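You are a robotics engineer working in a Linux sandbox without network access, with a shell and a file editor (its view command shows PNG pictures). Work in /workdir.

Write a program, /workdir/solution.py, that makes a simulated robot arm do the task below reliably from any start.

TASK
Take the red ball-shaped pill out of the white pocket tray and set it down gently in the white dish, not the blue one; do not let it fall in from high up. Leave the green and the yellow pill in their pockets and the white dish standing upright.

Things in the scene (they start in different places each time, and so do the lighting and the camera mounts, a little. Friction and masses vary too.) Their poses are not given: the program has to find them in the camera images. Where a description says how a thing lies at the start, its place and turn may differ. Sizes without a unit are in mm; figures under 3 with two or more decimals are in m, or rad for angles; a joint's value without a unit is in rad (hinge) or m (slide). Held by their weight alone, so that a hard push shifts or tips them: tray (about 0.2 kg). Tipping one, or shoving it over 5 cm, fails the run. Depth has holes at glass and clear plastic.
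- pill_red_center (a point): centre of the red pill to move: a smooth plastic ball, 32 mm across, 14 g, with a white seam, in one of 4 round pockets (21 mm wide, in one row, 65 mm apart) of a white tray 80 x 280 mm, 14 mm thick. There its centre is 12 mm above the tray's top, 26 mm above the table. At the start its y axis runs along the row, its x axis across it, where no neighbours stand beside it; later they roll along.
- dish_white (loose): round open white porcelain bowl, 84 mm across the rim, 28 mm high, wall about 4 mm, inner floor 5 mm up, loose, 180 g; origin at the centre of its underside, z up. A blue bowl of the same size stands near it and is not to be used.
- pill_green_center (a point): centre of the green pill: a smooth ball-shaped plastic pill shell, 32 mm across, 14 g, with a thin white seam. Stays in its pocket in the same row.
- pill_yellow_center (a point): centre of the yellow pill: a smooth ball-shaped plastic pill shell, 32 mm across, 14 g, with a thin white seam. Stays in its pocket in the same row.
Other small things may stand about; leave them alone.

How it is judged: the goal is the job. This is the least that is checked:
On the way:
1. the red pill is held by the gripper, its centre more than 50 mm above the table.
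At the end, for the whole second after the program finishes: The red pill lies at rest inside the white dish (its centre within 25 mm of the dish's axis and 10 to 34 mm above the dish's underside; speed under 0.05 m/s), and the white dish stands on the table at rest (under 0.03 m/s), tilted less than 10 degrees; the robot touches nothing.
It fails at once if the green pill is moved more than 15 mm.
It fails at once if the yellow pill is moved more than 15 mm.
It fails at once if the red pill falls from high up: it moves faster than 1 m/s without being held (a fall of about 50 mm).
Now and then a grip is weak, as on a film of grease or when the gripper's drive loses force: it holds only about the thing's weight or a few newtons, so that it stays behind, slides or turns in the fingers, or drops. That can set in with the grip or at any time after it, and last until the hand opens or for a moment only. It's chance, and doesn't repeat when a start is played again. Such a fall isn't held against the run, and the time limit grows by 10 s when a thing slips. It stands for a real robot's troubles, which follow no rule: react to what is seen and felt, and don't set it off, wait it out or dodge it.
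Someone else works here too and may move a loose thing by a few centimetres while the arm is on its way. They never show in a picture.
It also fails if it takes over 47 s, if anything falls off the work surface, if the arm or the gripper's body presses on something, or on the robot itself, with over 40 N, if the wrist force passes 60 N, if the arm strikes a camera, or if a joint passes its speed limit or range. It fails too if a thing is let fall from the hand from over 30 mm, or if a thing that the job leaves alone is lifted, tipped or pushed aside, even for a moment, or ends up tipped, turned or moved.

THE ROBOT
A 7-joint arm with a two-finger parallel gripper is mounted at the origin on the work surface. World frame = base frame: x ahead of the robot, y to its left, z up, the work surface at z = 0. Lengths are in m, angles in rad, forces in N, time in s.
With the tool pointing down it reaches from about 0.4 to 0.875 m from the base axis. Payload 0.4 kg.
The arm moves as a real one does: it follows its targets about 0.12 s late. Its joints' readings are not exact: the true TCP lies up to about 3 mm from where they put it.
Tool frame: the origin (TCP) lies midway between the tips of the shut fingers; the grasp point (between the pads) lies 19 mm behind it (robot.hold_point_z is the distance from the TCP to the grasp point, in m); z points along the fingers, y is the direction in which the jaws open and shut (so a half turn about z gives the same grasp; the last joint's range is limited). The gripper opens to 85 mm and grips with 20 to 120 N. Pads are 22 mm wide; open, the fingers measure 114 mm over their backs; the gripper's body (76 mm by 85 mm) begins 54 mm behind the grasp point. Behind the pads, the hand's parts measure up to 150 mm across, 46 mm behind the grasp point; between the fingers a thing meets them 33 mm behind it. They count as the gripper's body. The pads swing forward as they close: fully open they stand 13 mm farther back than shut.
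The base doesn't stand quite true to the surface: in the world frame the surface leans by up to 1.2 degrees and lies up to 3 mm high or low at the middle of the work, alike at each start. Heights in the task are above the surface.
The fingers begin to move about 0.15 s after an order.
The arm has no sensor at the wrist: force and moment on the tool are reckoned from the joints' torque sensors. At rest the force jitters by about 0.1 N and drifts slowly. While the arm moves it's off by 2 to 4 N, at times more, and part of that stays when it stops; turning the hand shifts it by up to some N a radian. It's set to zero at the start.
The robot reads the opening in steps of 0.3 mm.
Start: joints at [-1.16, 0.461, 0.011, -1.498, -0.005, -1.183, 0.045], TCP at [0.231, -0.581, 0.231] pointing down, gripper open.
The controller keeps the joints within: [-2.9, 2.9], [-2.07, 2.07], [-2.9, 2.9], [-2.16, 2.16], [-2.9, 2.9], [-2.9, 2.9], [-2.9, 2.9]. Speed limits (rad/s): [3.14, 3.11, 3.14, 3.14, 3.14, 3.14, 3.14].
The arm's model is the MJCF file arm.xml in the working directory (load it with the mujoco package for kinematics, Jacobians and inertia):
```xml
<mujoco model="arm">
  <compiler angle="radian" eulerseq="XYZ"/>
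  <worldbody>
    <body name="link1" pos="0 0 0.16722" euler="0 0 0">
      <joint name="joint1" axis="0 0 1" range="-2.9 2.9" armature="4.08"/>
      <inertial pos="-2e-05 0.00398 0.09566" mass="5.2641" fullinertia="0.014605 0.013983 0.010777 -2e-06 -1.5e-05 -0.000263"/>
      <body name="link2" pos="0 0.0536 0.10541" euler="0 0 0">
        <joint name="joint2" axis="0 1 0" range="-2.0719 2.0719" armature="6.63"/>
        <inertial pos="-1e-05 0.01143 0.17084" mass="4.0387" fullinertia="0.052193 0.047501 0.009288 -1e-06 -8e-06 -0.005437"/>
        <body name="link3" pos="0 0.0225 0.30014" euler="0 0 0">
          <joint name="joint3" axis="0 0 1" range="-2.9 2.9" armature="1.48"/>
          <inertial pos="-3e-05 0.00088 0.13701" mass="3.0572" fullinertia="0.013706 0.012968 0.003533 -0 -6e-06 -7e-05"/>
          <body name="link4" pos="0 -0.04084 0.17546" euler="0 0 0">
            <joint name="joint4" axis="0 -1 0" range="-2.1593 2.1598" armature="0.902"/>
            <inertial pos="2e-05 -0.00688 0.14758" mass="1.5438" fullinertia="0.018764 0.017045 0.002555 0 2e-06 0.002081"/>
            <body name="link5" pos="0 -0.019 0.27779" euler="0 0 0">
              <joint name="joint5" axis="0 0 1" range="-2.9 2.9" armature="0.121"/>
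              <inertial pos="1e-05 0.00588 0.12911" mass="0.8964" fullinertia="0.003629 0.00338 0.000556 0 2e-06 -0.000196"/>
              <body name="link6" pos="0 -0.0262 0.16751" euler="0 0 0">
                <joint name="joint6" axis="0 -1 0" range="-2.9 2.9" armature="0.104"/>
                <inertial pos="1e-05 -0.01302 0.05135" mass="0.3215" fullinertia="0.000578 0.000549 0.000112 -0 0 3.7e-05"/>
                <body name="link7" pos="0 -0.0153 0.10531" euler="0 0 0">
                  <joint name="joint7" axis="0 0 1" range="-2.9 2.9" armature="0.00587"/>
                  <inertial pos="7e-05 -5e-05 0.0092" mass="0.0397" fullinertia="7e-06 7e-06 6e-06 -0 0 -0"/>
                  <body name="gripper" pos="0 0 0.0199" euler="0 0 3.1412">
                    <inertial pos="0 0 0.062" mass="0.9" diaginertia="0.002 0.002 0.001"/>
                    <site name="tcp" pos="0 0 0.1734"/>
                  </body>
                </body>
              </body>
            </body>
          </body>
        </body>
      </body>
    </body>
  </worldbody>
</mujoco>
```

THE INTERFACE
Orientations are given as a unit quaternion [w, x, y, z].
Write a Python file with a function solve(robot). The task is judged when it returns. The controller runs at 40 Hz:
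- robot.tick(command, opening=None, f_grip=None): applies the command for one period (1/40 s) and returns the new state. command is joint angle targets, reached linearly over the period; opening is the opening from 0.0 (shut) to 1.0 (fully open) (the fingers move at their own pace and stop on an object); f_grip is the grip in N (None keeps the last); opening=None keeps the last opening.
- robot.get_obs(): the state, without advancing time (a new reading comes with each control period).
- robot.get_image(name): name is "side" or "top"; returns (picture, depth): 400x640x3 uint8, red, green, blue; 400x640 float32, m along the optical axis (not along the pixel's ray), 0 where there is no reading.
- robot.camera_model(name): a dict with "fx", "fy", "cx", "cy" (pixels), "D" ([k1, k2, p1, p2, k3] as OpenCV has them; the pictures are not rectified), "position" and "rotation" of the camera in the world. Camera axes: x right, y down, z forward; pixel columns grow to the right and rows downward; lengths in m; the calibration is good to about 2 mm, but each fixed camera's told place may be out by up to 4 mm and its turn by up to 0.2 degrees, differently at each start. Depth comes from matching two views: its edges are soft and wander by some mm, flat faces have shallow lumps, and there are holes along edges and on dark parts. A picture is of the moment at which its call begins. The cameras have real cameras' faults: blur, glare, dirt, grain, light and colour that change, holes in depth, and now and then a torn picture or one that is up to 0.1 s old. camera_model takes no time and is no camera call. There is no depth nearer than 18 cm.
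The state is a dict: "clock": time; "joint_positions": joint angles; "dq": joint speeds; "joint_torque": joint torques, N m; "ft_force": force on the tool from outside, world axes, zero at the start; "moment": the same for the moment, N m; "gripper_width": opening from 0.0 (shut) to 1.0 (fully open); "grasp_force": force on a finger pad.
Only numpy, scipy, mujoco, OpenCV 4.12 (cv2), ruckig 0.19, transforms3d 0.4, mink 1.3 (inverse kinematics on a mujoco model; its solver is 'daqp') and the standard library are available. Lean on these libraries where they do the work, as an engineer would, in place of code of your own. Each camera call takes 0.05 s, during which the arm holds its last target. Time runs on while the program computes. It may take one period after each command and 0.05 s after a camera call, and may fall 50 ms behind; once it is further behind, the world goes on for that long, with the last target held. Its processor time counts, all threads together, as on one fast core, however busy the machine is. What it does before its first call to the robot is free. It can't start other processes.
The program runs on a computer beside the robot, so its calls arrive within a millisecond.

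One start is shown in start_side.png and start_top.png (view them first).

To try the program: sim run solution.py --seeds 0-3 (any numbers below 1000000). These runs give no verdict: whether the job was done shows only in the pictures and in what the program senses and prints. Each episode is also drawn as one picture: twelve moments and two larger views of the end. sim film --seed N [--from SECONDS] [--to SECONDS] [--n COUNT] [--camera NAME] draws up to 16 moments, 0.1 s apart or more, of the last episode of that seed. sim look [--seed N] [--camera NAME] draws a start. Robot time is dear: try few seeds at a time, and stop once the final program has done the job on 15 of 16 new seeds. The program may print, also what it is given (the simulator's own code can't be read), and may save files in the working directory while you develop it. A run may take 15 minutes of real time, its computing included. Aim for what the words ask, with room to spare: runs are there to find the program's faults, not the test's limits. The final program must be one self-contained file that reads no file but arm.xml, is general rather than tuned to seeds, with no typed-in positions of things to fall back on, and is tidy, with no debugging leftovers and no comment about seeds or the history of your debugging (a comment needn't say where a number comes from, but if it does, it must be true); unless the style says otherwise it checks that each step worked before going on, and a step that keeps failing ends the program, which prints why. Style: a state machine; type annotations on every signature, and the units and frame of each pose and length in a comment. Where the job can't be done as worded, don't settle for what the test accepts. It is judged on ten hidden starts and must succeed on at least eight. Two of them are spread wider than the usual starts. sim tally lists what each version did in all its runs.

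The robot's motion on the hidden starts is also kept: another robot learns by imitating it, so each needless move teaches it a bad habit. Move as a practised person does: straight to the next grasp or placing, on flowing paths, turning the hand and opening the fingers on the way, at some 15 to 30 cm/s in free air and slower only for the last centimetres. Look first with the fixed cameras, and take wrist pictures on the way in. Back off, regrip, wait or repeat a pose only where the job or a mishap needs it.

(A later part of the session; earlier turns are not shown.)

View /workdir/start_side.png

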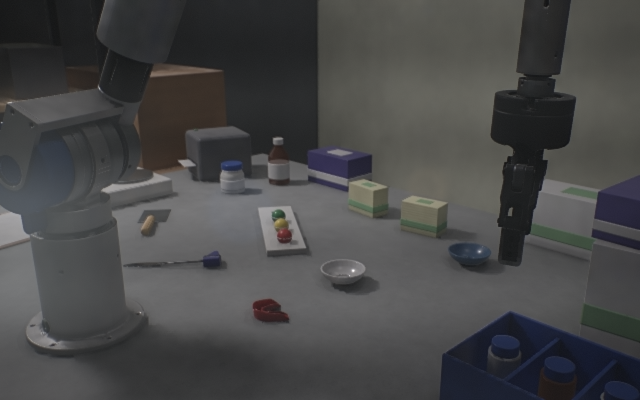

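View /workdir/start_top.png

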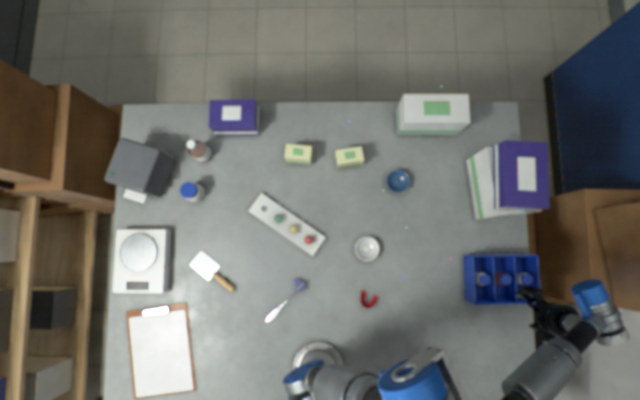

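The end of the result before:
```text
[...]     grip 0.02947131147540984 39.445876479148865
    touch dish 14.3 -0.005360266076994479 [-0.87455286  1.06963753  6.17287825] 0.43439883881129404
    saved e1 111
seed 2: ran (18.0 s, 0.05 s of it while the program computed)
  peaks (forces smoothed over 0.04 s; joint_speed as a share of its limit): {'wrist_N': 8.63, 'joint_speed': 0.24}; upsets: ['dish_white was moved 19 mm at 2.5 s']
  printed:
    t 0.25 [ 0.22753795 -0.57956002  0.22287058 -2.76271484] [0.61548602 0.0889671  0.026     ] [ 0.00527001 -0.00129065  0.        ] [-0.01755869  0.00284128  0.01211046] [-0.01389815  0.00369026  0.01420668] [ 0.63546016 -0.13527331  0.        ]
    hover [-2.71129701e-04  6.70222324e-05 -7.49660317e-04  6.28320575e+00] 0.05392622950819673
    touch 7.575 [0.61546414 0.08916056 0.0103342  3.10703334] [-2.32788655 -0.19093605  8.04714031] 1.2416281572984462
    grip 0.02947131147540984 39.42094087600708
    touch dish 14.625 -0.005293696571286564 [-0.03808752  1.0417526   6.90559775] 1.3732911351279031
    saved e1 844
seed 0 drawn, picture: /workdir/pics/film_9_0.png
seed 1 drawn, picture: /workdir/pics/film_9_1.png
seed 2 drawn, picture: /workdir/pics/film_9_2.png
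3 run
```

View /workdir/pics/film_9_2.png

```bash
cd /workdir; python -c "import matplotlib" ; cat > t2.py <<'E'
import pickle,glob,time
DEBUG=False
exec(open('p_head.py').read()+open('p_see.py').read()+open('p_arm.py').read())
np.set_printoptions(suppress=True,precision=4,linewidth=150)
model=mujoco.MjModel.from_xml_path('arm.xml')
class Fake:
    def __init__(s,d): s.d=d;s.i=0;s.o=d['imgs'][0][1]
    def camera_model(s,n): return s.d['models'][n]
    def get_obs(s): return s.o
    def get_image(s,n):
        m,s.o,x=s.d['imgs'][s.i];assert m==n,(m,n,s.i);s.i+=1;return x
rows=[]
for f in sorted(glob.glob('data/e1_*.pkl')):
    d=pickle.load(open(f,'rb'));r=Fake(d)
    top,side=Camera(r,'top'),Camera(r,'side');vt,pt=top.level();vs,ps=side.level();arm=Arm(r,model,(pt+ps)/2)
    c=[]
    while r.i<len(d['imgs']):
        n=d['imgs'][r.i][0]
        if n=='top': r.i+=1;continue
        v=side.look();arm.state=r.o;p=arm.pose()
        if p[2]>.07: continue
        px=side.project(p[:3])[0];im=np.clip(patch(v.colour,px,30,5),0,255).astype('u1')[:,:,::-1].copy()
        j=np.array([np.cos(p[3]),np.sin(p[3]),0]);k=np.array([-j[1],j[0],0])
        sb=.0569-np.sqrt(.05715**2-(arm.gap/2-.005)**2)
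        for sg in(-1,1):
            C=[p[:3]+sg*j*(arm.gap/2+a)+k*b+[0,0,sb+z] for a in(0,.007) for b in(-.011,.011) for z in(0,.03)]
            cv2.polylines(im,[cv2.convexHull(((side.project(C)-px+30)*5).round().astype('i4'))],True,(0,255,0))
        c.append(im)
    rows.append(np.hstack(c))
    if '707' in f:
        for q,op,o in d['log']:
            t=o['clock']
            if t<.9 or 1.3<t<1.9 or 6.8<t<8.8 or 14.3<t<15.9:
                arm.state=o;p=arm.pose();arm.state=dict(o,joint_positions=q);g=arm.pose()
                print('%.3f'%t,g[:3],p[:3],o['ft_force'].round(1),'%.1f %.1f %.1f'%(op*85,o['gripper_width']*85,o['grasp_force']))
cv2.imwrite('a.png',np.vstack(rows))
E
python t2.py
```

View /workdir/a.png

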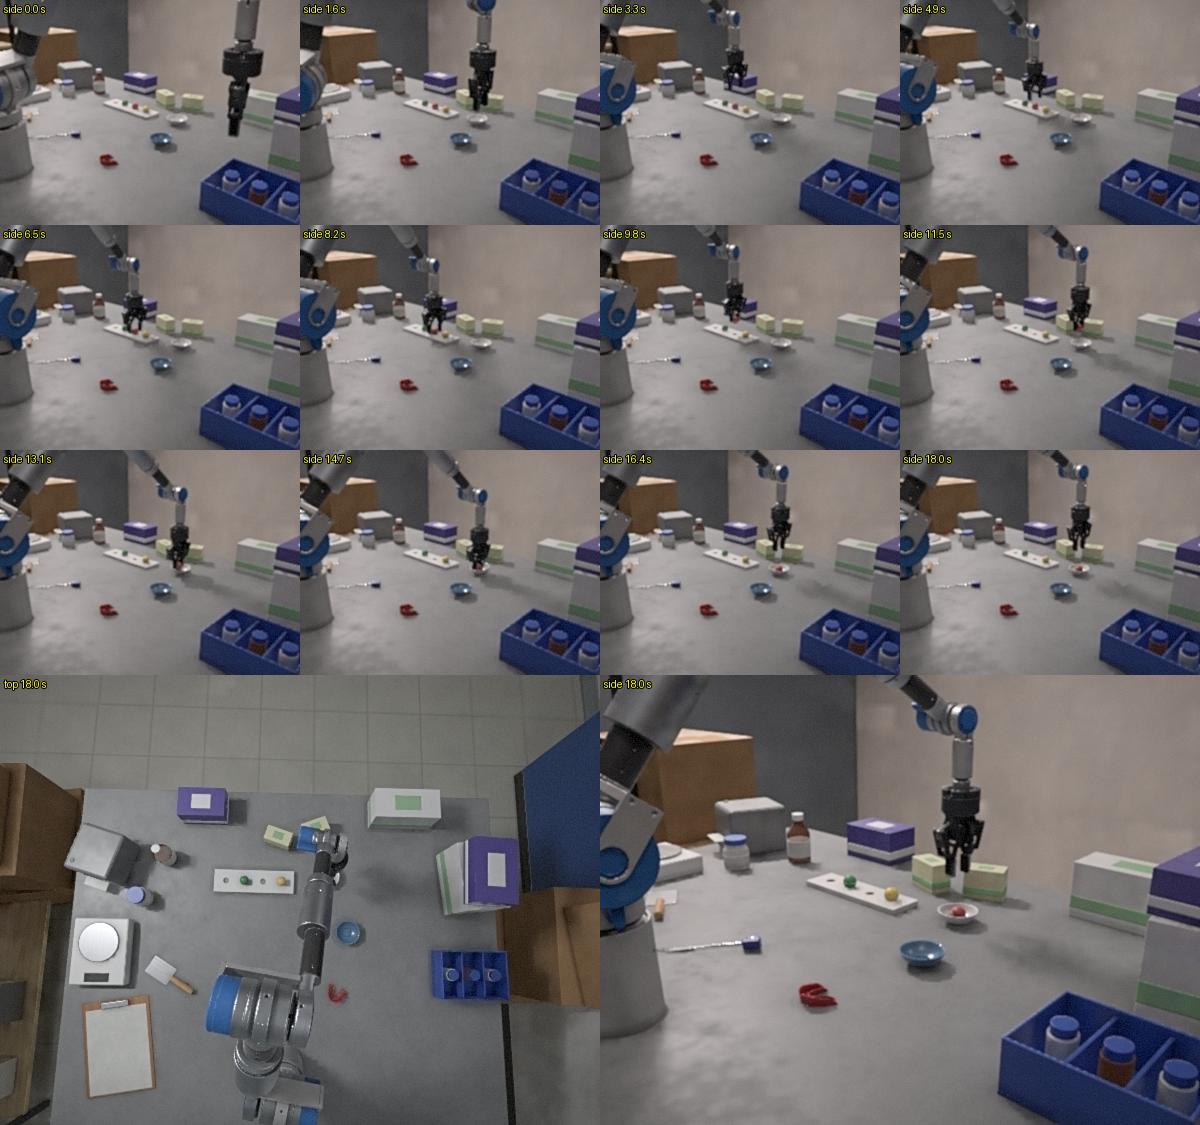

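```text
0.275 [ 0.2263 -0.5794  0.224 ] [ 0.2263 -0.5794  0.224 ] [0.  0.  0.1] 54.0 85.0 0.0
0.300 [ 0.2263 -0.5793  0.224 ] [ 0.2262 -0.5793  0.224 ] [ 0.2 -0.7  0.1] 54.0 85.0 0.0
0.325 [ 0.2264 -0.579   0.2239] [ 0.2255 -0.5791  0.2241] [-0.6 -0.8 -0.1] 54.0 85.0 0.0
0.350 [ 0.2266 -0.5786  0.2238] [ 0.2248 -0.5789  0.2244] [-0.7 -0.2 -0.1] 54.0 85.0 0.0
0.375 [ 0.2269 -0.5779  0.2237] [ 0.2245 -0.5788  0.2248] [-0.6 -0.2 -0.2] 54.0 85.0 0.0
0.400 [ 0.2273 -0.5768  0.2235] [ 0.2246 -0.5787  0.2251] [-0.  -0.5  0.2] 54.0 85.0 0.0
0.425 [ 0.2279 -0.5753  0.2232] [ 0.2249 -0.5785  0.2252] [-0.4 -0.6 -0.5] 54.0 82.8 0.0
0.450 [ 0.2288 -0.5733  0.2228] [ 0.2254 -0.5783  0.2253] [-0.7 -0.6 -0.9] 54.0 79.3 0.0
0.475 [ 0.2298 -0.5709  0.2224] [ 0.226  -0.5781  0.2253] [-0.8 -0.7 -1.5] 54.0 76.2 0.0
0.500 [ 0.2309 -0.5681  0.2218] [ 0.2267 -0.5775  0.2252] [-0.6 -1.5 -0.1] 54.0 72.7 0.0
0.525 [ 0.2323 -0.5647  0.2212] [ 0.2275 -0.5764  0.2244] [-1.2 -1.5 -0.1] 54.0 69.3 0.0
0.550 [ 0.2339 -0.561   0.2205] [ 0.2284 -0.5748  0.2232] [-1.  -1.5  0. ] 54.0 65.8 0.0
0.575 [ 0.2357 -0.5567  0.2197] [ 0.2294 -0.5726  0.2219] [-0.6 -0.5 -1.6] 54.0 62.4 0.0
0.600 [ 0.2376 -0.5521  0.2188] [ 0.2305 -0.5697  0.2205] [-0.5 -1.9 -0.5] 54.0 58.6 0.0
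0.625 [ 0.2397 -0.5469  0.2179] [ 0.2318 -0.5663  0.2192] [-0.7 -1.9 -0.1] 54.0 55.2 0.0
0.650 [ 0.2421 -0.5413  0.2168] [ 0.2332 -0.5626  0.2181] [-0.6 -0.8  0.6] 54.0 54.2 0.0
0.675 [ 0.2445 -0.5354  0.2157] [ 0.2349 -0.5584  0.2171] [-1.5 -0.9 -1.2] 54.0 53.9 0.0
0.700 [ 0.2471 -0.5291  0.2145] [ 0.2367 -0.554   0.2162] [-1.1 -1.2 -0.7] 54.0 53.9 0.0
0.725 [ 0.2498 -0.5226  0.2133] [ 0.2388 -0.5491  0.2153] [-0.2 -0.8 -0.6] 54.0 53.9 0.0
0.750 [ 0.2526 -0.5159  0.212 ] [ 0.241  -0.5438  0.2144] [-0.5 -0.7 -0.1] 54.0 53.9 0.0
0.775 [ 0.2554 -0.5091  0.2108] [ 0.2434 -0.5383  0.2135] [-1.6 -0.7 -0.5] 54.0 53.9 0.0
0.800 [ 0.2583 -0.5022  0.2095] [ 0.2459 -0.5323  0.2125] [-0.5 -0.8 -0.2] 54.0 53.9 0.0
0.825 [ 0.2611 -0.4954  0.2082] [ 0.2485 -0.5261  0.2115] [-0.3 -0.9  0. ] 54.0 53.9 0.0
0.850 [ 0.2639 -0.4886  0.2069] [ 0.2512 -0.5197  0.2104] [ 0.6 -1.2  0. ] 54.0 53.9 0.0
0.875 [ 0.2668 -0.4818  0.2056] [ 0.2539 -0.5131  0.2094] [-0.8 -0.1  0.1] 54.0 53.9 0.0
1.325 [ 0.3178 -0.3589  0.1825] [ 0.3048 -0.3911  0.1876] [ 0.3 -1.3  0.2] 54.0 53.9 0.0
1.350 [ 0.3206 -0.3521  0.1812] [ 0.3077 -0.3842  0.1863] [ 0.4 -1.7 -0.5] 54.0 53.9 0.0
1.375 [ 0.3235 -0.3453  0.1799] [ 0.3106 -0.3774  0.1851] [ 0.3 -1.  -1.5] 54.0 53.9 0.0
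1.400 [ 0.3263 -0.3385  0.1787] [ 0.3134 -0.3706  0.1838] [ 0.6  0.3 -0.7] 54.0 53.9 0.0
1.425 [ 0.3291 -0.3316  0.1774] [ 0.3163 -0.3638  0.1826] [ 0.9 -0.6 -0.2] 54.0 53.9 0.0
1.450 [ 0.332  -0.3248  0.1761] [ 0.3191 -0.357   0.1813] [ 0.6 -1.3 -0.7] 54.0 53.9 0.0
1.475 [ 0.3348 -0.318   0.1748] [ 0.322  -0.3502  0.1801] [-0.2 -0.9 -1. ] 54.0 53.9 0.0
1.550 [ 0.3376 -0.3112  0.1735] [ 0.3298 -0.331   0.1767] [ 1.4  0.8 -1.3] 54.0 53.9 0.0
1.575 [ 0.3405 -0.3043  0.1722] [ 0.3317 -0.3262  0.1759] [ 0.5 -0.1 -0. ] 54.0 53.9 0.0
1.600 [ 0.3433 -0.2975  0.171 ] [ 0.3336 -0.322   0.1752] [ 1.  -0.2 -1.1] 54.0 53.9 0.0
1.625 [ 0.3461 -0.2907  0.1697] [ 0.3356 -0.3176  0.1744] [ 1.  -1.3 -0.1] 54.0 53.9 0.0
1.650 [ 0.349  -0.2839  0.1684] [ 0.3377 -0.3127  0.1733] [ 1.9 -0.9 -1.5] 54.0 53.9 0.0
1.675 [ 0.3518 -0.277   0.1671] [ 0.34   -0.3073  0.1722] [-0.1 -1.5 -0.2] 54.0 53.9 0.0
1.700 [ 0.3546 -0.2702  0.1658] [ 0.3424 -0.3014  0.171 ] [ 0.  -2.3 -0.3] 54.0 53.9 0.0
1.725 [ 0.3575 -0.2634  0.1645] [ 0.345  -0.2951  0.1697] [ 0.6 -1.  -1. ] 54.0 53.9 0.0
1.750 [ 0.3603 -0.2566  0.1633] [ 0.3477 -0.2886  0.1685] [ 1.  -0.8 -1.7] 54.0 53.9 0.0
1.775 [ 0.3631 -0.2498  0.162 ] [ 0.3504 -0.2819  0.1672] [ 1.1 -1.3 -0.2] 54.0 53.9 0.0
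1.800 [ 0.366  -0.2429  0.1607] [ 0.3532 -0.2752  0.166 ] [ 1.4 -2.3 -0.6] 54.0 53.9 0.0
1.825 [ 0.3688 -0.2361  0.1594] [ 0.3561 -0.2684  0.1647] [ 1.7 -1.3  0.1] 54.0 53.9 0.0
1.850 [ 0.3716 -0.2293  0.1581] [ 0.3589 -0.2617  0.1635] [ 1.7 -1.5 -0.5] 54.0 53.9 0.0
1.875 [ 0.3745 -0.2225  0.1568] [ 0.3618 -0.2548  0.1623] [ 1.3 -0.9 -1.1] 54.0 53.9 0.0
6.825 [0.4999 0.0797 0.0137] [0.4999 0.0798 0.0146] [ 2.7 -1.2 -0. ] 54.0 53.9 0.0
6.850 [0.4999 0.0797 0.0135] [0.4999 0.0798 0.0144] [ 2.7 -1.2 -0.2] 54.0 53.9 0.0
6.875 [0.4999 0.0797 0.0133] [0.4999 0.0797 0.0142] [ 2.3 -1.  -0.2] 54.0 53.9 0.0
6.900 [0.4999 0.0797 0.0131] [0.4999 0.0797 0.014 ] [ 2.4 -1.3  0.7] 54.0 53.9 0.0
6.925 [0.4999 0.0797 0.0129] [0.4999 0.0797 0.0138] [ 2.6 -0.8  0.2] 54.0 53.9 0.0
6.950 [0.4999 0.0797 0.0127] [0.4999 0.0797 0.0136] [ 2.3 -1.2  0.6] 54.0 53.9 0.0
6.975 [0.4999 0.0797 0.0125] [0.4999 0.0797 0.0134] [ 2.3 -1.   0.4] 54.0 53.9 0.0
7.000 [0.4999 0.0797 0.0123] [0.4999 0.0797 0.0132] [ 2.2 -1.  -0. ] 54.0 53.9 0.0
7.025 [0.4999 0.0797 0.0121] [0.4999 0.0797 0.013 ] [ 2.5 -1.6 -0.4] 54.0 53.9 0.0
7.050 [0.4999 0.0797 0.0119] [0.4999 0.0797 0.0128] [ 2.4 -1.8  0. ] 54.0 53.9 0.0
7.075 [0.4999 0.0797 0.0117] [0.4999 0.0797 0.0126] [ 2.4 -1.4  0.1] 54.0 53.9 0.0
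7.100 [0.4999 0.0797 0.0115] [0.5    0.0797 0.0125] [ 1.  -0.9  6. ] 54.0 53.9 2.8
7.125 [0.4999 0.0797 0.0115] [0.5    0.0797 0.0124] [ 0.5 -0.8 10.1] 54.0 53.9 4.9
7.150 [0.4999 0.0797 0.0116] [0.5    0.0797 0.0124] [-0.  -0.7 10.4] 54.0 53.9 5.1
7.175 [0.4999 0.0797 0.0119] [0.5    0.0797 0.0124] [-0.2 -0.4 10.6] 54.0 53.9 5.2
7.200 [0.4999 0.0797 0.0123] [0.5    0.0797 0.0124] [-0.1 -0.4 10.6] 54.0 53.9 5.2
7.225 [0.4999 0.0797 0.013 ] [0.5    0.0797 0.0124] [-0.1 -0.5 10.8] 54.0 53.9 5.2
7.250 [0.4999 0.0797 0.0137] [0.5    0.0797 0.0124] [-0.2 -0.6 10.6] 54.0 53.9 5.2
7.275 [0.4999 0.0797 0.0144] [0.5    0.0797 0.0124] [ 0.  -0.5 10.6] 54.0 53.9 5.2
7.300 [0.4999 0.0797 0.0152] [0.5    0.0797 0.0124] [-0.  -0.5 10.7] 54.0 53.9 5.2
7.325 [0.4999 0.0797 0.0159] [0.5    0.0797 0.0124] [ 0.8 -0.4 10.3] 54.0 53.9 5.0
7.350 [0.4999 0.0797 0.0167] [0.4999 0.0797 0.0125] [ 2.2 -0.   9.6] 54.0 53.9 4.6
7.375 [0.4999 0.0797 0.0174] [0.4999 0.0797 0.0124] [3.6 0.  8.8] 54.0 53.9 4.3
7.400 [0.4999 0.0797 0.0182] [0.4999 0.0797 0.0125] [4.8 0.  8. ] 54.0 53.9 3.9
7.425 [0.4999 0.0797 0.0189] [0.4996 0.0796 0.0125] [ 4.7 -0.6  5.3] 54.0 53.9 3.0
7.450 [0.4999 0.0797 0.0197] [0.499  0.0794 0.0126] [ 4.7 -2.3  1.2] 54.0 53.9 1.1
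7.475 [0.4999 0.0797 0.0203] [0.4982 0.0793 0.0128] [ 3.8 -1.8 -1. ] 54.0 53.9 0.0
7.500 [0.4999 0.0797 0.0207] [0.4976 0.0792 0.0131] [ 3.9 -1.5 -0.2] 54.0 53.9 0.0
7.525 [0.4999 0.0797 0.0209] [0.4972 0.0791 0.0135] [ 4.1 -1.2 -0.6] 54.0 53.9 0.0
7.550 [0.4999 0.0797 0.021 ] [0.4972 0.0791 0.0142] [ 3.9 -0.9 -0.6] 54.0 53.9 0.0
7.575 [0.4999 0.0797 0.021 ] [0.4971 0.0791 0.0148] [ 3.8 -1.  -1. ] 54.0 53.9 0.0
7.600 [0.4999 0.0797 0.021 ] [0.4972 0.0791 0.0155] [ 4.2 -1.3 -1.2] 54.0 53.9 0.0
7.625 [0.4999 0.0797 0.021 ] [0.4973 0.0791 0.0162] [ 3.9 -1.  -1.7] 54.0 53.9 0.0
7.650 [0.4999 0.0797 0.021 ] [0.4974 0.0791 0.0168] [ 4.  -1.5 -1.2] 54.0 53.9 0.0
7.675 [0.4999 0.0797 0.021 ] [0.4976 0.0792 0.0174] [ 3.5 -1.1 -1.4] 54.0 53.9 0.0
7.700 [0.4999 0.0797 0.021 ] [0.4977 0.0792 0.0179] [ 3.7 -1.2 -1.5] 54.0 53.9 0.0
7.725 [0.4999 0.0797 0.021 ] [0.4978 0.0792 0.0183] [ 3.5 -1.3 -1.9] 54.0 53.9 0.0
7.750 [0.4999 0.0797 0.021 ] [0.4979 0.0792 0.0186] [ 3.7 -1.2 -1.9] 54.0 53.9 0.0
7.775 [0.4999 0.0797 0.021 ] [0.498  0.0792 0.0189] [ 3.8 -0.8 -1.7] 54.0 53.9 0.0
7.800 [0.4999 0.0797 0.021 ] [0.498  0.0792 0.0191] [ 3.8 -0.9 -1.8] 54.0 53.9 0.0
7.825 [0.4999 0.0797 0.021 ] [0.4981 0.0793 0.0193] [ 3.5 -1.4 -1.7] 54.0 53.9 0.0
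7.850 [0.4999 0.0797 0.021 ] [0.4982 0.0793 0.0195] [ 3.7 -1.4 -1.5] 54.0 53.9 0.0
7.875 [0.4999 0.0797 0.021 ] [0.4982 0.0793 0.0196] [ 3.8 -1.2 -1.5] 54.0 53.9 0.0
7.950 [0.4999 0.0797 0.021 ] [0.4984 0.0793 0.0199] [ 3.5 -1.4 -1.5] 0.0 53.9 0.0
7.975 [0.4999 0.0797 0.021 ] [0.4986 0.0794 0.02  ] [ 3.3 -1.8 -1.4] 0.0 53.9 0.0
8.000 [0.4999 0.0797 0.021 ] [0.4988 0.0794 0.0202] [ 3.3 -1.5 -1.1] 0.0 53.9 0.0
8.025 [0.4999 0.0797 0.021 ] [0.4989 0.0795 0.0203] [ 3.3 -1.7 -1.1] 0.0 53.9 0.0
8.050 [0.4999 0.0797 0.021 ] [0.4991 0.0795 0.0204] [ 3.7 -1.2 -1.2] 0.0 53.9 0.0
8.075 [0.4999 0.0797 0.021 ] [0.4992 0.0795 0.0205] [ 3.8 -1.2 -1.2] 0.0 53.9 0.0
8.100 [0.4999 0.0797 0.021 ] [0.4994 0.0796 0.0206] [ 3.8 -1.  -1.1] 0.0 51.7 0.0
8.125 [0.4999 0.0797 0.021 ] [0.4995 0.0796 0.0206] [ 3.4 -1.2 -1.2] 0.0 48.3 0.0
8.150 [0.4999 0.0797 0.021 ] [0.4995 0.0796 0.0207] [ 3.5 -1.2 -1.1] 0.0 44.5 0.0
8.175 [0.4999 0.0797 0.021 ] [0.4996 0.0796 0.0207] [ 3.5 -1.3 -1.1] 0.0 40.8 0.0
8.200 [0.4999 0.0797 0.021 ] [0.4997 0.0796 0.0208] [ 3.6 -1.6 -1.1] 0.0 37.0 0.0
8.225 [0.4999 0.0797 0.021 ] [0.4996 0.0796 0.0208] [ 2.5 -1.4 -0.6] 0.0 33.2 0.2
8.250 [0.4999 0.0797 0.021 ] [0.4996 0.0796 0.0208] [ 2.1 -1.5  1.4] 0.0 29.8 30.9
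8.275 [0.4999 0.0797 0.021 ] [0.4995 0.0796 0.0208] [ 2.5 -1.1  0.1] 0.0 29.5 39.4
8.300 [0.4999 0.0797 0.021 ] [0.4995 0.0796 0.0209] [ 2.5 -1.4 -0.1] 0.0 29.5 39.4
8.325 [0.4999 0.0797 0.021 ] [0.4995 0.0796 0.0209] [ 2.4 -1.8  0.1] 0.0 29.5 39.4
8.350 [0.4999 0.0797 0.021 ] [0.4995 0.0796 0.0209] [ 2.3 -1.6  0.3] 0.0 29.5 39.4
8.375 [0.4999 0.0797 0.021 ] [0.4995 0.0796 0.0209] [ 2.5 -1.5 -0.4] 0.0 29.5 39.4
8.400 [0.4999 0.0797 0.021 ] [0.4995 0.0796 0.0209] [ 2.4 -1.7 -0.1] 0.0 29.5 39.4
8.425 [0.4999 0.0797 0.021 ] [0.4995 0.0796 0.0209] [ 2.5 -1.6 -0.1] 0.0 29.5 39.4
8.450 [0.4999 0.0797 0.021 ] [0.4995 0.0796 0.0209] [ 2.5 -1.4  0.2] 0.0 29.5 39.4
8.475 [0.4999 0.0797 0.021 ] [0.4995 0.0796 0.0209] [ 2.4 -1.6  0.2] 0.0 29.5 39.4
8.500 [0.4999 0.0797 0.021 ] [0.4995 0.0796 0.0209] [ 2.6 -1.4 -0. ] 0.0 29.5 39.4
8.525 [0.4999 0.0797 0.021 ] [0.4995 0.0796 0.0209] [ 2.  -1.6 -0.1] 0.0 29.5 39.4
8.550 [0.4999 0.0797 0.021 ] [0.4996 0.0796 0.0209] [ 2.2 -1.4 -0.2] 0.0 29.5 39.4
8.575 [0.4999 0.0797 0.021 ] [0.4997 0.0796 0.0209] [ 2.2 -1.7 -0.2] 0.0 29.5 39.4
8.600 [0.4999 0.0797 0.021 ] [0.4998 0.0796 0.021 ] [ 2.3 -1.7 -0.3] 0.0 29.5 39.4
8.625 [0.4999 0.0797 0.021 ] [0.4998 0.0796 0.021 ] [ 2.2 -1.9 -0.5] 0.0 29.5 39.4
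8.650 [0.4999 0.0797 0.021 ] [0.4998 0.0797 0.021 ] [ 2.2 -1.9 -0.3] 0.0 29.5 39.4
8.675 [0.4999 0.0797 0.021 ] [0.4998 0.0797 0.021 ] [ 2.  -1.8 -0.4] 0.0 29.5 39.4
8.750 [0.4999 0.0797 0.021 ] [0.4998 0.0797 0.021 ] [ 2.3 -1.8 -0.5] 0.0 29.5 39.4
8.775 [0.4999 0.0797 0.0211] [0.4998 0.0797 0.021 ] [ 2.7 -1.9 -0.5] 0.0 29.5 39.4
14.325 [ 0.4945 -0.2863  0.0165] [ 0.4944 -0.2864  0.0174] [ 2.5 -1.7  0.2] 0.0 29.5 39.5
14.350 [ 0.4945 -0.2863  0.0163] [ 0.4944 -0.2864  0.0172] [ 2.6 -1.8  0.3] 0.0 29.5 39.5
14.375 [ 0.4945 -0.2863  0.0161] [ 0.4944 -0.2863  0.017 ] [ 2.5 -1.8  0.5] 0.0 29.5 39.5
14.400 [ 0.4945 -0.2863  0.0159] [ 0.4944 -0.2864  0.0168] [ 2.8 -2.3  0.4] 0.0 29.5 39.5
14.425 [ 0.4945 -0.2863  0.0157] [ 0.4945 -0.2864  0.0166] [ 2.6 -2.3  0.3] 0.0 29.5 39.5
14.450 [ 0.4945 -0.2863  0.0155] [ 0.4944 -0.2864  0.0164] [ 2.5 -2.4  0.4] 0.0 29.5 39.5
14.475 [ 0.4945 -0.2863  0.0153] [ 0.4945 -0.2864  0.0162] [ 2.9 -2.4  0.6] 0.0 29.5 39.6
14.500 [ 0.4945 -0.2863  0.0151] [ 0.4945 -0.2864  0.016 ] [ 2.7 -2.   1.3] 0.0 29.5 39.8
14.525 [ 0.4945 -0.2863  0.0149] [ 0.4945 -0.2864  0.0158] [ 2.6 -2.2  2.3] 0.0 29.5 40.1
14.550 [ 0.4945 -0.2863  0.0147] [ 0.4946 -0.2864  0.0157] [ 2.  -1.9  4.4] 0.0 29.5 40.6
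14.575 [ 0.4945 -0.2863  0.0145] [ 0.4946 -0.2864  0.0157] [ 2.2 -1.5  6.4] 0.0 29.5 40.8
14.600 [ 0.4945 -0.2863  0.0145] [ 0.4946 -0.2865  0.0157] [ 2.1 -1.1  7.5] 0.0 29.5 41.1
14.625 [ 0.4945 -0.2863  0.0146] [ 0.4946 -0.2865  0.0156] [ 2.  -1.4  7.9] 0.0 29.5 41.3
14.650 [ 0.4945 -0.2863  0.0149] [ 0.4947 -0.2865  0.0156] [ 1.8 -1.1  8.2] 0.0 29.5 41.4
14.675 [ 0.4945 -0.2863  0.0153] [ 0.4947 -0.2865  0.0156] [ 1.9 -1.   8.1] 0.0 29.5 41.4
14.700 [ 0.4945 -0.2863  0.0158] [ 0.4947 -0.2865  0.0156] [ 1.9 -1.1  8.4] 0.0 29.5 41.4
14.725 [ 0.4945 -0.2863  0.0164] [ 0.4946 -0.2865  0.0156] [ 1.8 -1.   8.2] 0.0 29.5 41.4
14.750 [ 0.4945 -0.2863  0.0169] [ 0.4946 -0.2865  0.0156] [ 1.7 -1.1  8.2] 0.0 29.5 41.4
14.775 [ 0.4945 -0.2863  0.0173] [ 0.4947 -0.2865  0.0156] [ 2.  -1.   8.1] 0.0 29.5 41.4
14.800 [ 0.4945 -0.2863  0.0176] [ 0.4947 -0.2865  0.0156] [ 1.8 -1.1  8.1] 0.0 29.5 41.4
14.825 [ 0.4945 -0.2863  0.0177] [ 0.4946 -0.2865  0.0156] [ 2.4 -1.2  7.9] 0.0 29.5 41.3
14.850 [ 0.4945 -0.2863  0.0177] [ 0.4946 -0.2865  0.0156] [ 2.8 -1.7  7.7] 0.0 29.5 41.2
14.875 [ 0.4945 -0.2863  0.0177] [ 0.4946 -0.2865  0.0156] [ 3.2 -1.8  7.5] 0.0 29.5 41.2
14.900 [ 0.4945 -0.2863  0.0177] [ 0.4946 -0.2865  0.0156] [ 3.4 -2.   7.4] 0.0 29.5 41.1
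14.925 [ 0.4945 -0.2863  0.0177] [ 0.4946 -0.2865  0.0156] [ 3.8 -2.1  7.1] 0.0 29.5 41.1
14.950 [ 0.4945 -0.2863  0.0177] [ 0.4946 -0.2865  0.0156] [ 3.7 -2.   7. ] 0.0 29.5 41.1
15.025 [ 0.4945 -0.2863  0.0177] [ 0.4945 -0.2864  0.0156] [ 3.8 -2.3  6.8] 39.0 29.5 41.0
15.050 [ 0.4945 -0.2863  0.0177] [ 0.4945 -0.2864  0.0156] [ 4.  -2.4  6.9] 39.0 29.5 41.0
15.075 [ 0.4945 -0.2863  0.0177] [ 0.4945 -0.2864  0.0156] [ 3.9 -2.4  6.8] 39.0 29.5 41.0
15.100 [ 0.4945 -0.2863  0.0177] [ 0.4945 -0.2865  0.0156] [ 4.1 -2.2  6.8] 39.0 29.5 41.0
15.125 [ 0.4945 -0.2863  0.0177] [ 0.4945 -0.2864  0.0156] [ 3.8 -2.3  6.8] 39.0 29.5 41.0
15.150 [ 0.4945 -0.2863  0.0177] [ 0.4945 -0.2865  0.0156] [ 3.6 -2.4  6.7] 39.0 29.5 41.0
15.175 [ 0.4945 -0.2863  0.0177] [ 0.4941 -0.2863  0.0155] [ 1.5 -1.8  2.2] 39.0 32.0 1.1
15.200 [ 0.4945 -0.2863  0.0177] [ 0.4938 -0.2861  0.0155] [ 2.3 -2.7  1.5] 39.0 35.4 0.4
15.225 [ 0.4945 -0.2863  0.0177] [ 0.4938 -0.2861  0.0154] [ 3.3 -2.3  0.9] 39.0 38.2 0.0
15.250 [ 0.4945 -0.2863  0.0177] [ 0.4938 -0.2861  0.0155] [ 3.2 -2.5  0.9] 39.0 38.9 0.0
15.275 [ 0.4945 -0.2863  0.0177] [ 0.4938 -0.2861  0.0154] [ 3.6 -2.6  0.6] 39.0 38.9 0.0
15.300 [ 0.4945 -0.2863  0.0177] [ 0.4938 -0.2861  0.0154] [ 3.4 -2.7  0.5] 39.0 38.9 0.0
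15.325 [ 0.4945 -0.2863  0.0177] [ 0.4938 -0.2861  0.0154] [ 3.4 -2.7  0.6] 39.0 38.9 0.0
15.350 [ 0.4945 -0.2863  0.0177] [ 0.4938 -0.2861  0.0155] [ 3.4 -2.8  0.5] 39.0 38.9 0.0
15.375 [ 0.4945 -0.2863  0.0177] [ 0.4937 -0.2861  0.0154] [ 3.3 -2.9  0.2] 39.0 38.9 0.0
15.400 [ 0.4945 -0.2863  0.0177] [ 0.4937 -0.286   0.0155] [ 3.2 -2.8  0.1] 39.0 38.9 0.0
15.425 [ 0.4945 -0.2863  0.0177] [ 0.4936 -0.286   0.0154] [ 3.5 -2.9  0.3] 39.0 38.9 0.0
15.450 [ 0.4945 -0.2863  0.0178] [ 0.4936 -0.286   0.0155] [ 3.4 -2.7  0.1] 39.0 38.9 0.0
15.475 [ 0.4945 -0.2863  0.018 ] [ 0.4936 -0.286   0.0155] [ 3.2 -2.9  0. ] 39.0 38.9 0.0
15.500 [ 0.4945 -0.2863  0.0185] [ 0.4936 -0.286   0.0155] [ 3.3 -3.1  0.1] 39.0 38.9 0.1
15.525 [ 0.4945 -0.2863  0.0193] [ 0.4935 -0.2859  0.0155] [ 3.3 -3.2 -0.1] 39.0 38.9 0.1
15.550 [ 0.4945 -0.2863  0.0205] [ 0.4934 -0.2859  0.0155] [ 3.5 -3.6 -0.3] 39.0 38.9 0.2
15.575 [ 0.4945 -0.2863  0.0221] [ 0.4932 -0.2858  0.0156] [ 3.8 -3.5 -0.2] 39.0 38.9 0.1
15.600 [ 0.4945 -0.2863  0.0243] [ 0.4929 -0.2857  0.0159] [ 3.7 -3.2 -0.5] 39.0 38.9 0.0
15.625 [ 0.4945 -0.2863  0.0269] [ 0.4926 -0.2856  0.0165] [ 4.4 -2.2 -1.1] 39.0 38.9 0.0
15.650 [ 0.4945 -0.2863  0.0301] [ 0.4923 -0.2854  0.0175] [ 4.5 -2.3 -2. ] 39.0 38.9 0.0
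15.675 [ 0.4945 -0.2863  0.0337] [ 0.492  -0.2852  0.0189] [ 4.1 -1.8 -1.9] 39.0 38.9 0.0
15.700 [ 0.4945 -0.2863  0.0378] [ 0.4916 -0.2851  0.0208] [ 3.9 -1.2 -1.1] 39.0 38.9 0.0
15.725 [ 0.4945 -0.2863  0.0422] [ 0.4912 -0.2849  0.0232] [ 4.  -1.5 -2.3] 39.0 38.9 0.0
15.750 [ 0.4945 -0.2863  0.0468] [ 0.4908 -0.2848  0.026 ] [ 2.9 -1.9 -2.5] 39.0 38.9 0.0
15.775 [ 0.4945 -0.2863  0.0517] [ 0.4907 -0.2848  0.0295] [ 2.1 -1.2 -3.2] 39.0 38.9 0.0
15.800 [ 0.4945 -0.2863  0.0567] [ 0.4908 -0.285   0.0335] [ 2.4 -1.6 -2.8] 39.0 38.9 0.0
15.825 [ 0.4945 -0.2863  0.0617] [ 0.4912 -0.2852  0.038 ] [ 1.6 -2.4 -2. ] 39.0 38.9 0.0
15.850 [ 0.4945 -0.2863  0.0666] [ 0.4915 -0.2855  0.0428] [ 1.9 -1.9 -1.3] 39.0 38.9 0.0
15.875 [ 0.4945 -0.2863  0.0714] [ 0.4919 -0.2858  0.0478] [ 2.8 -1.1 -1.5] 39.0 38.9 0.0
Traceback (most recent call last):
  File "<string>", line 1, in <module>
    import matplotlib
ModuleNotFoundError: No module named 'matplotlib'
```

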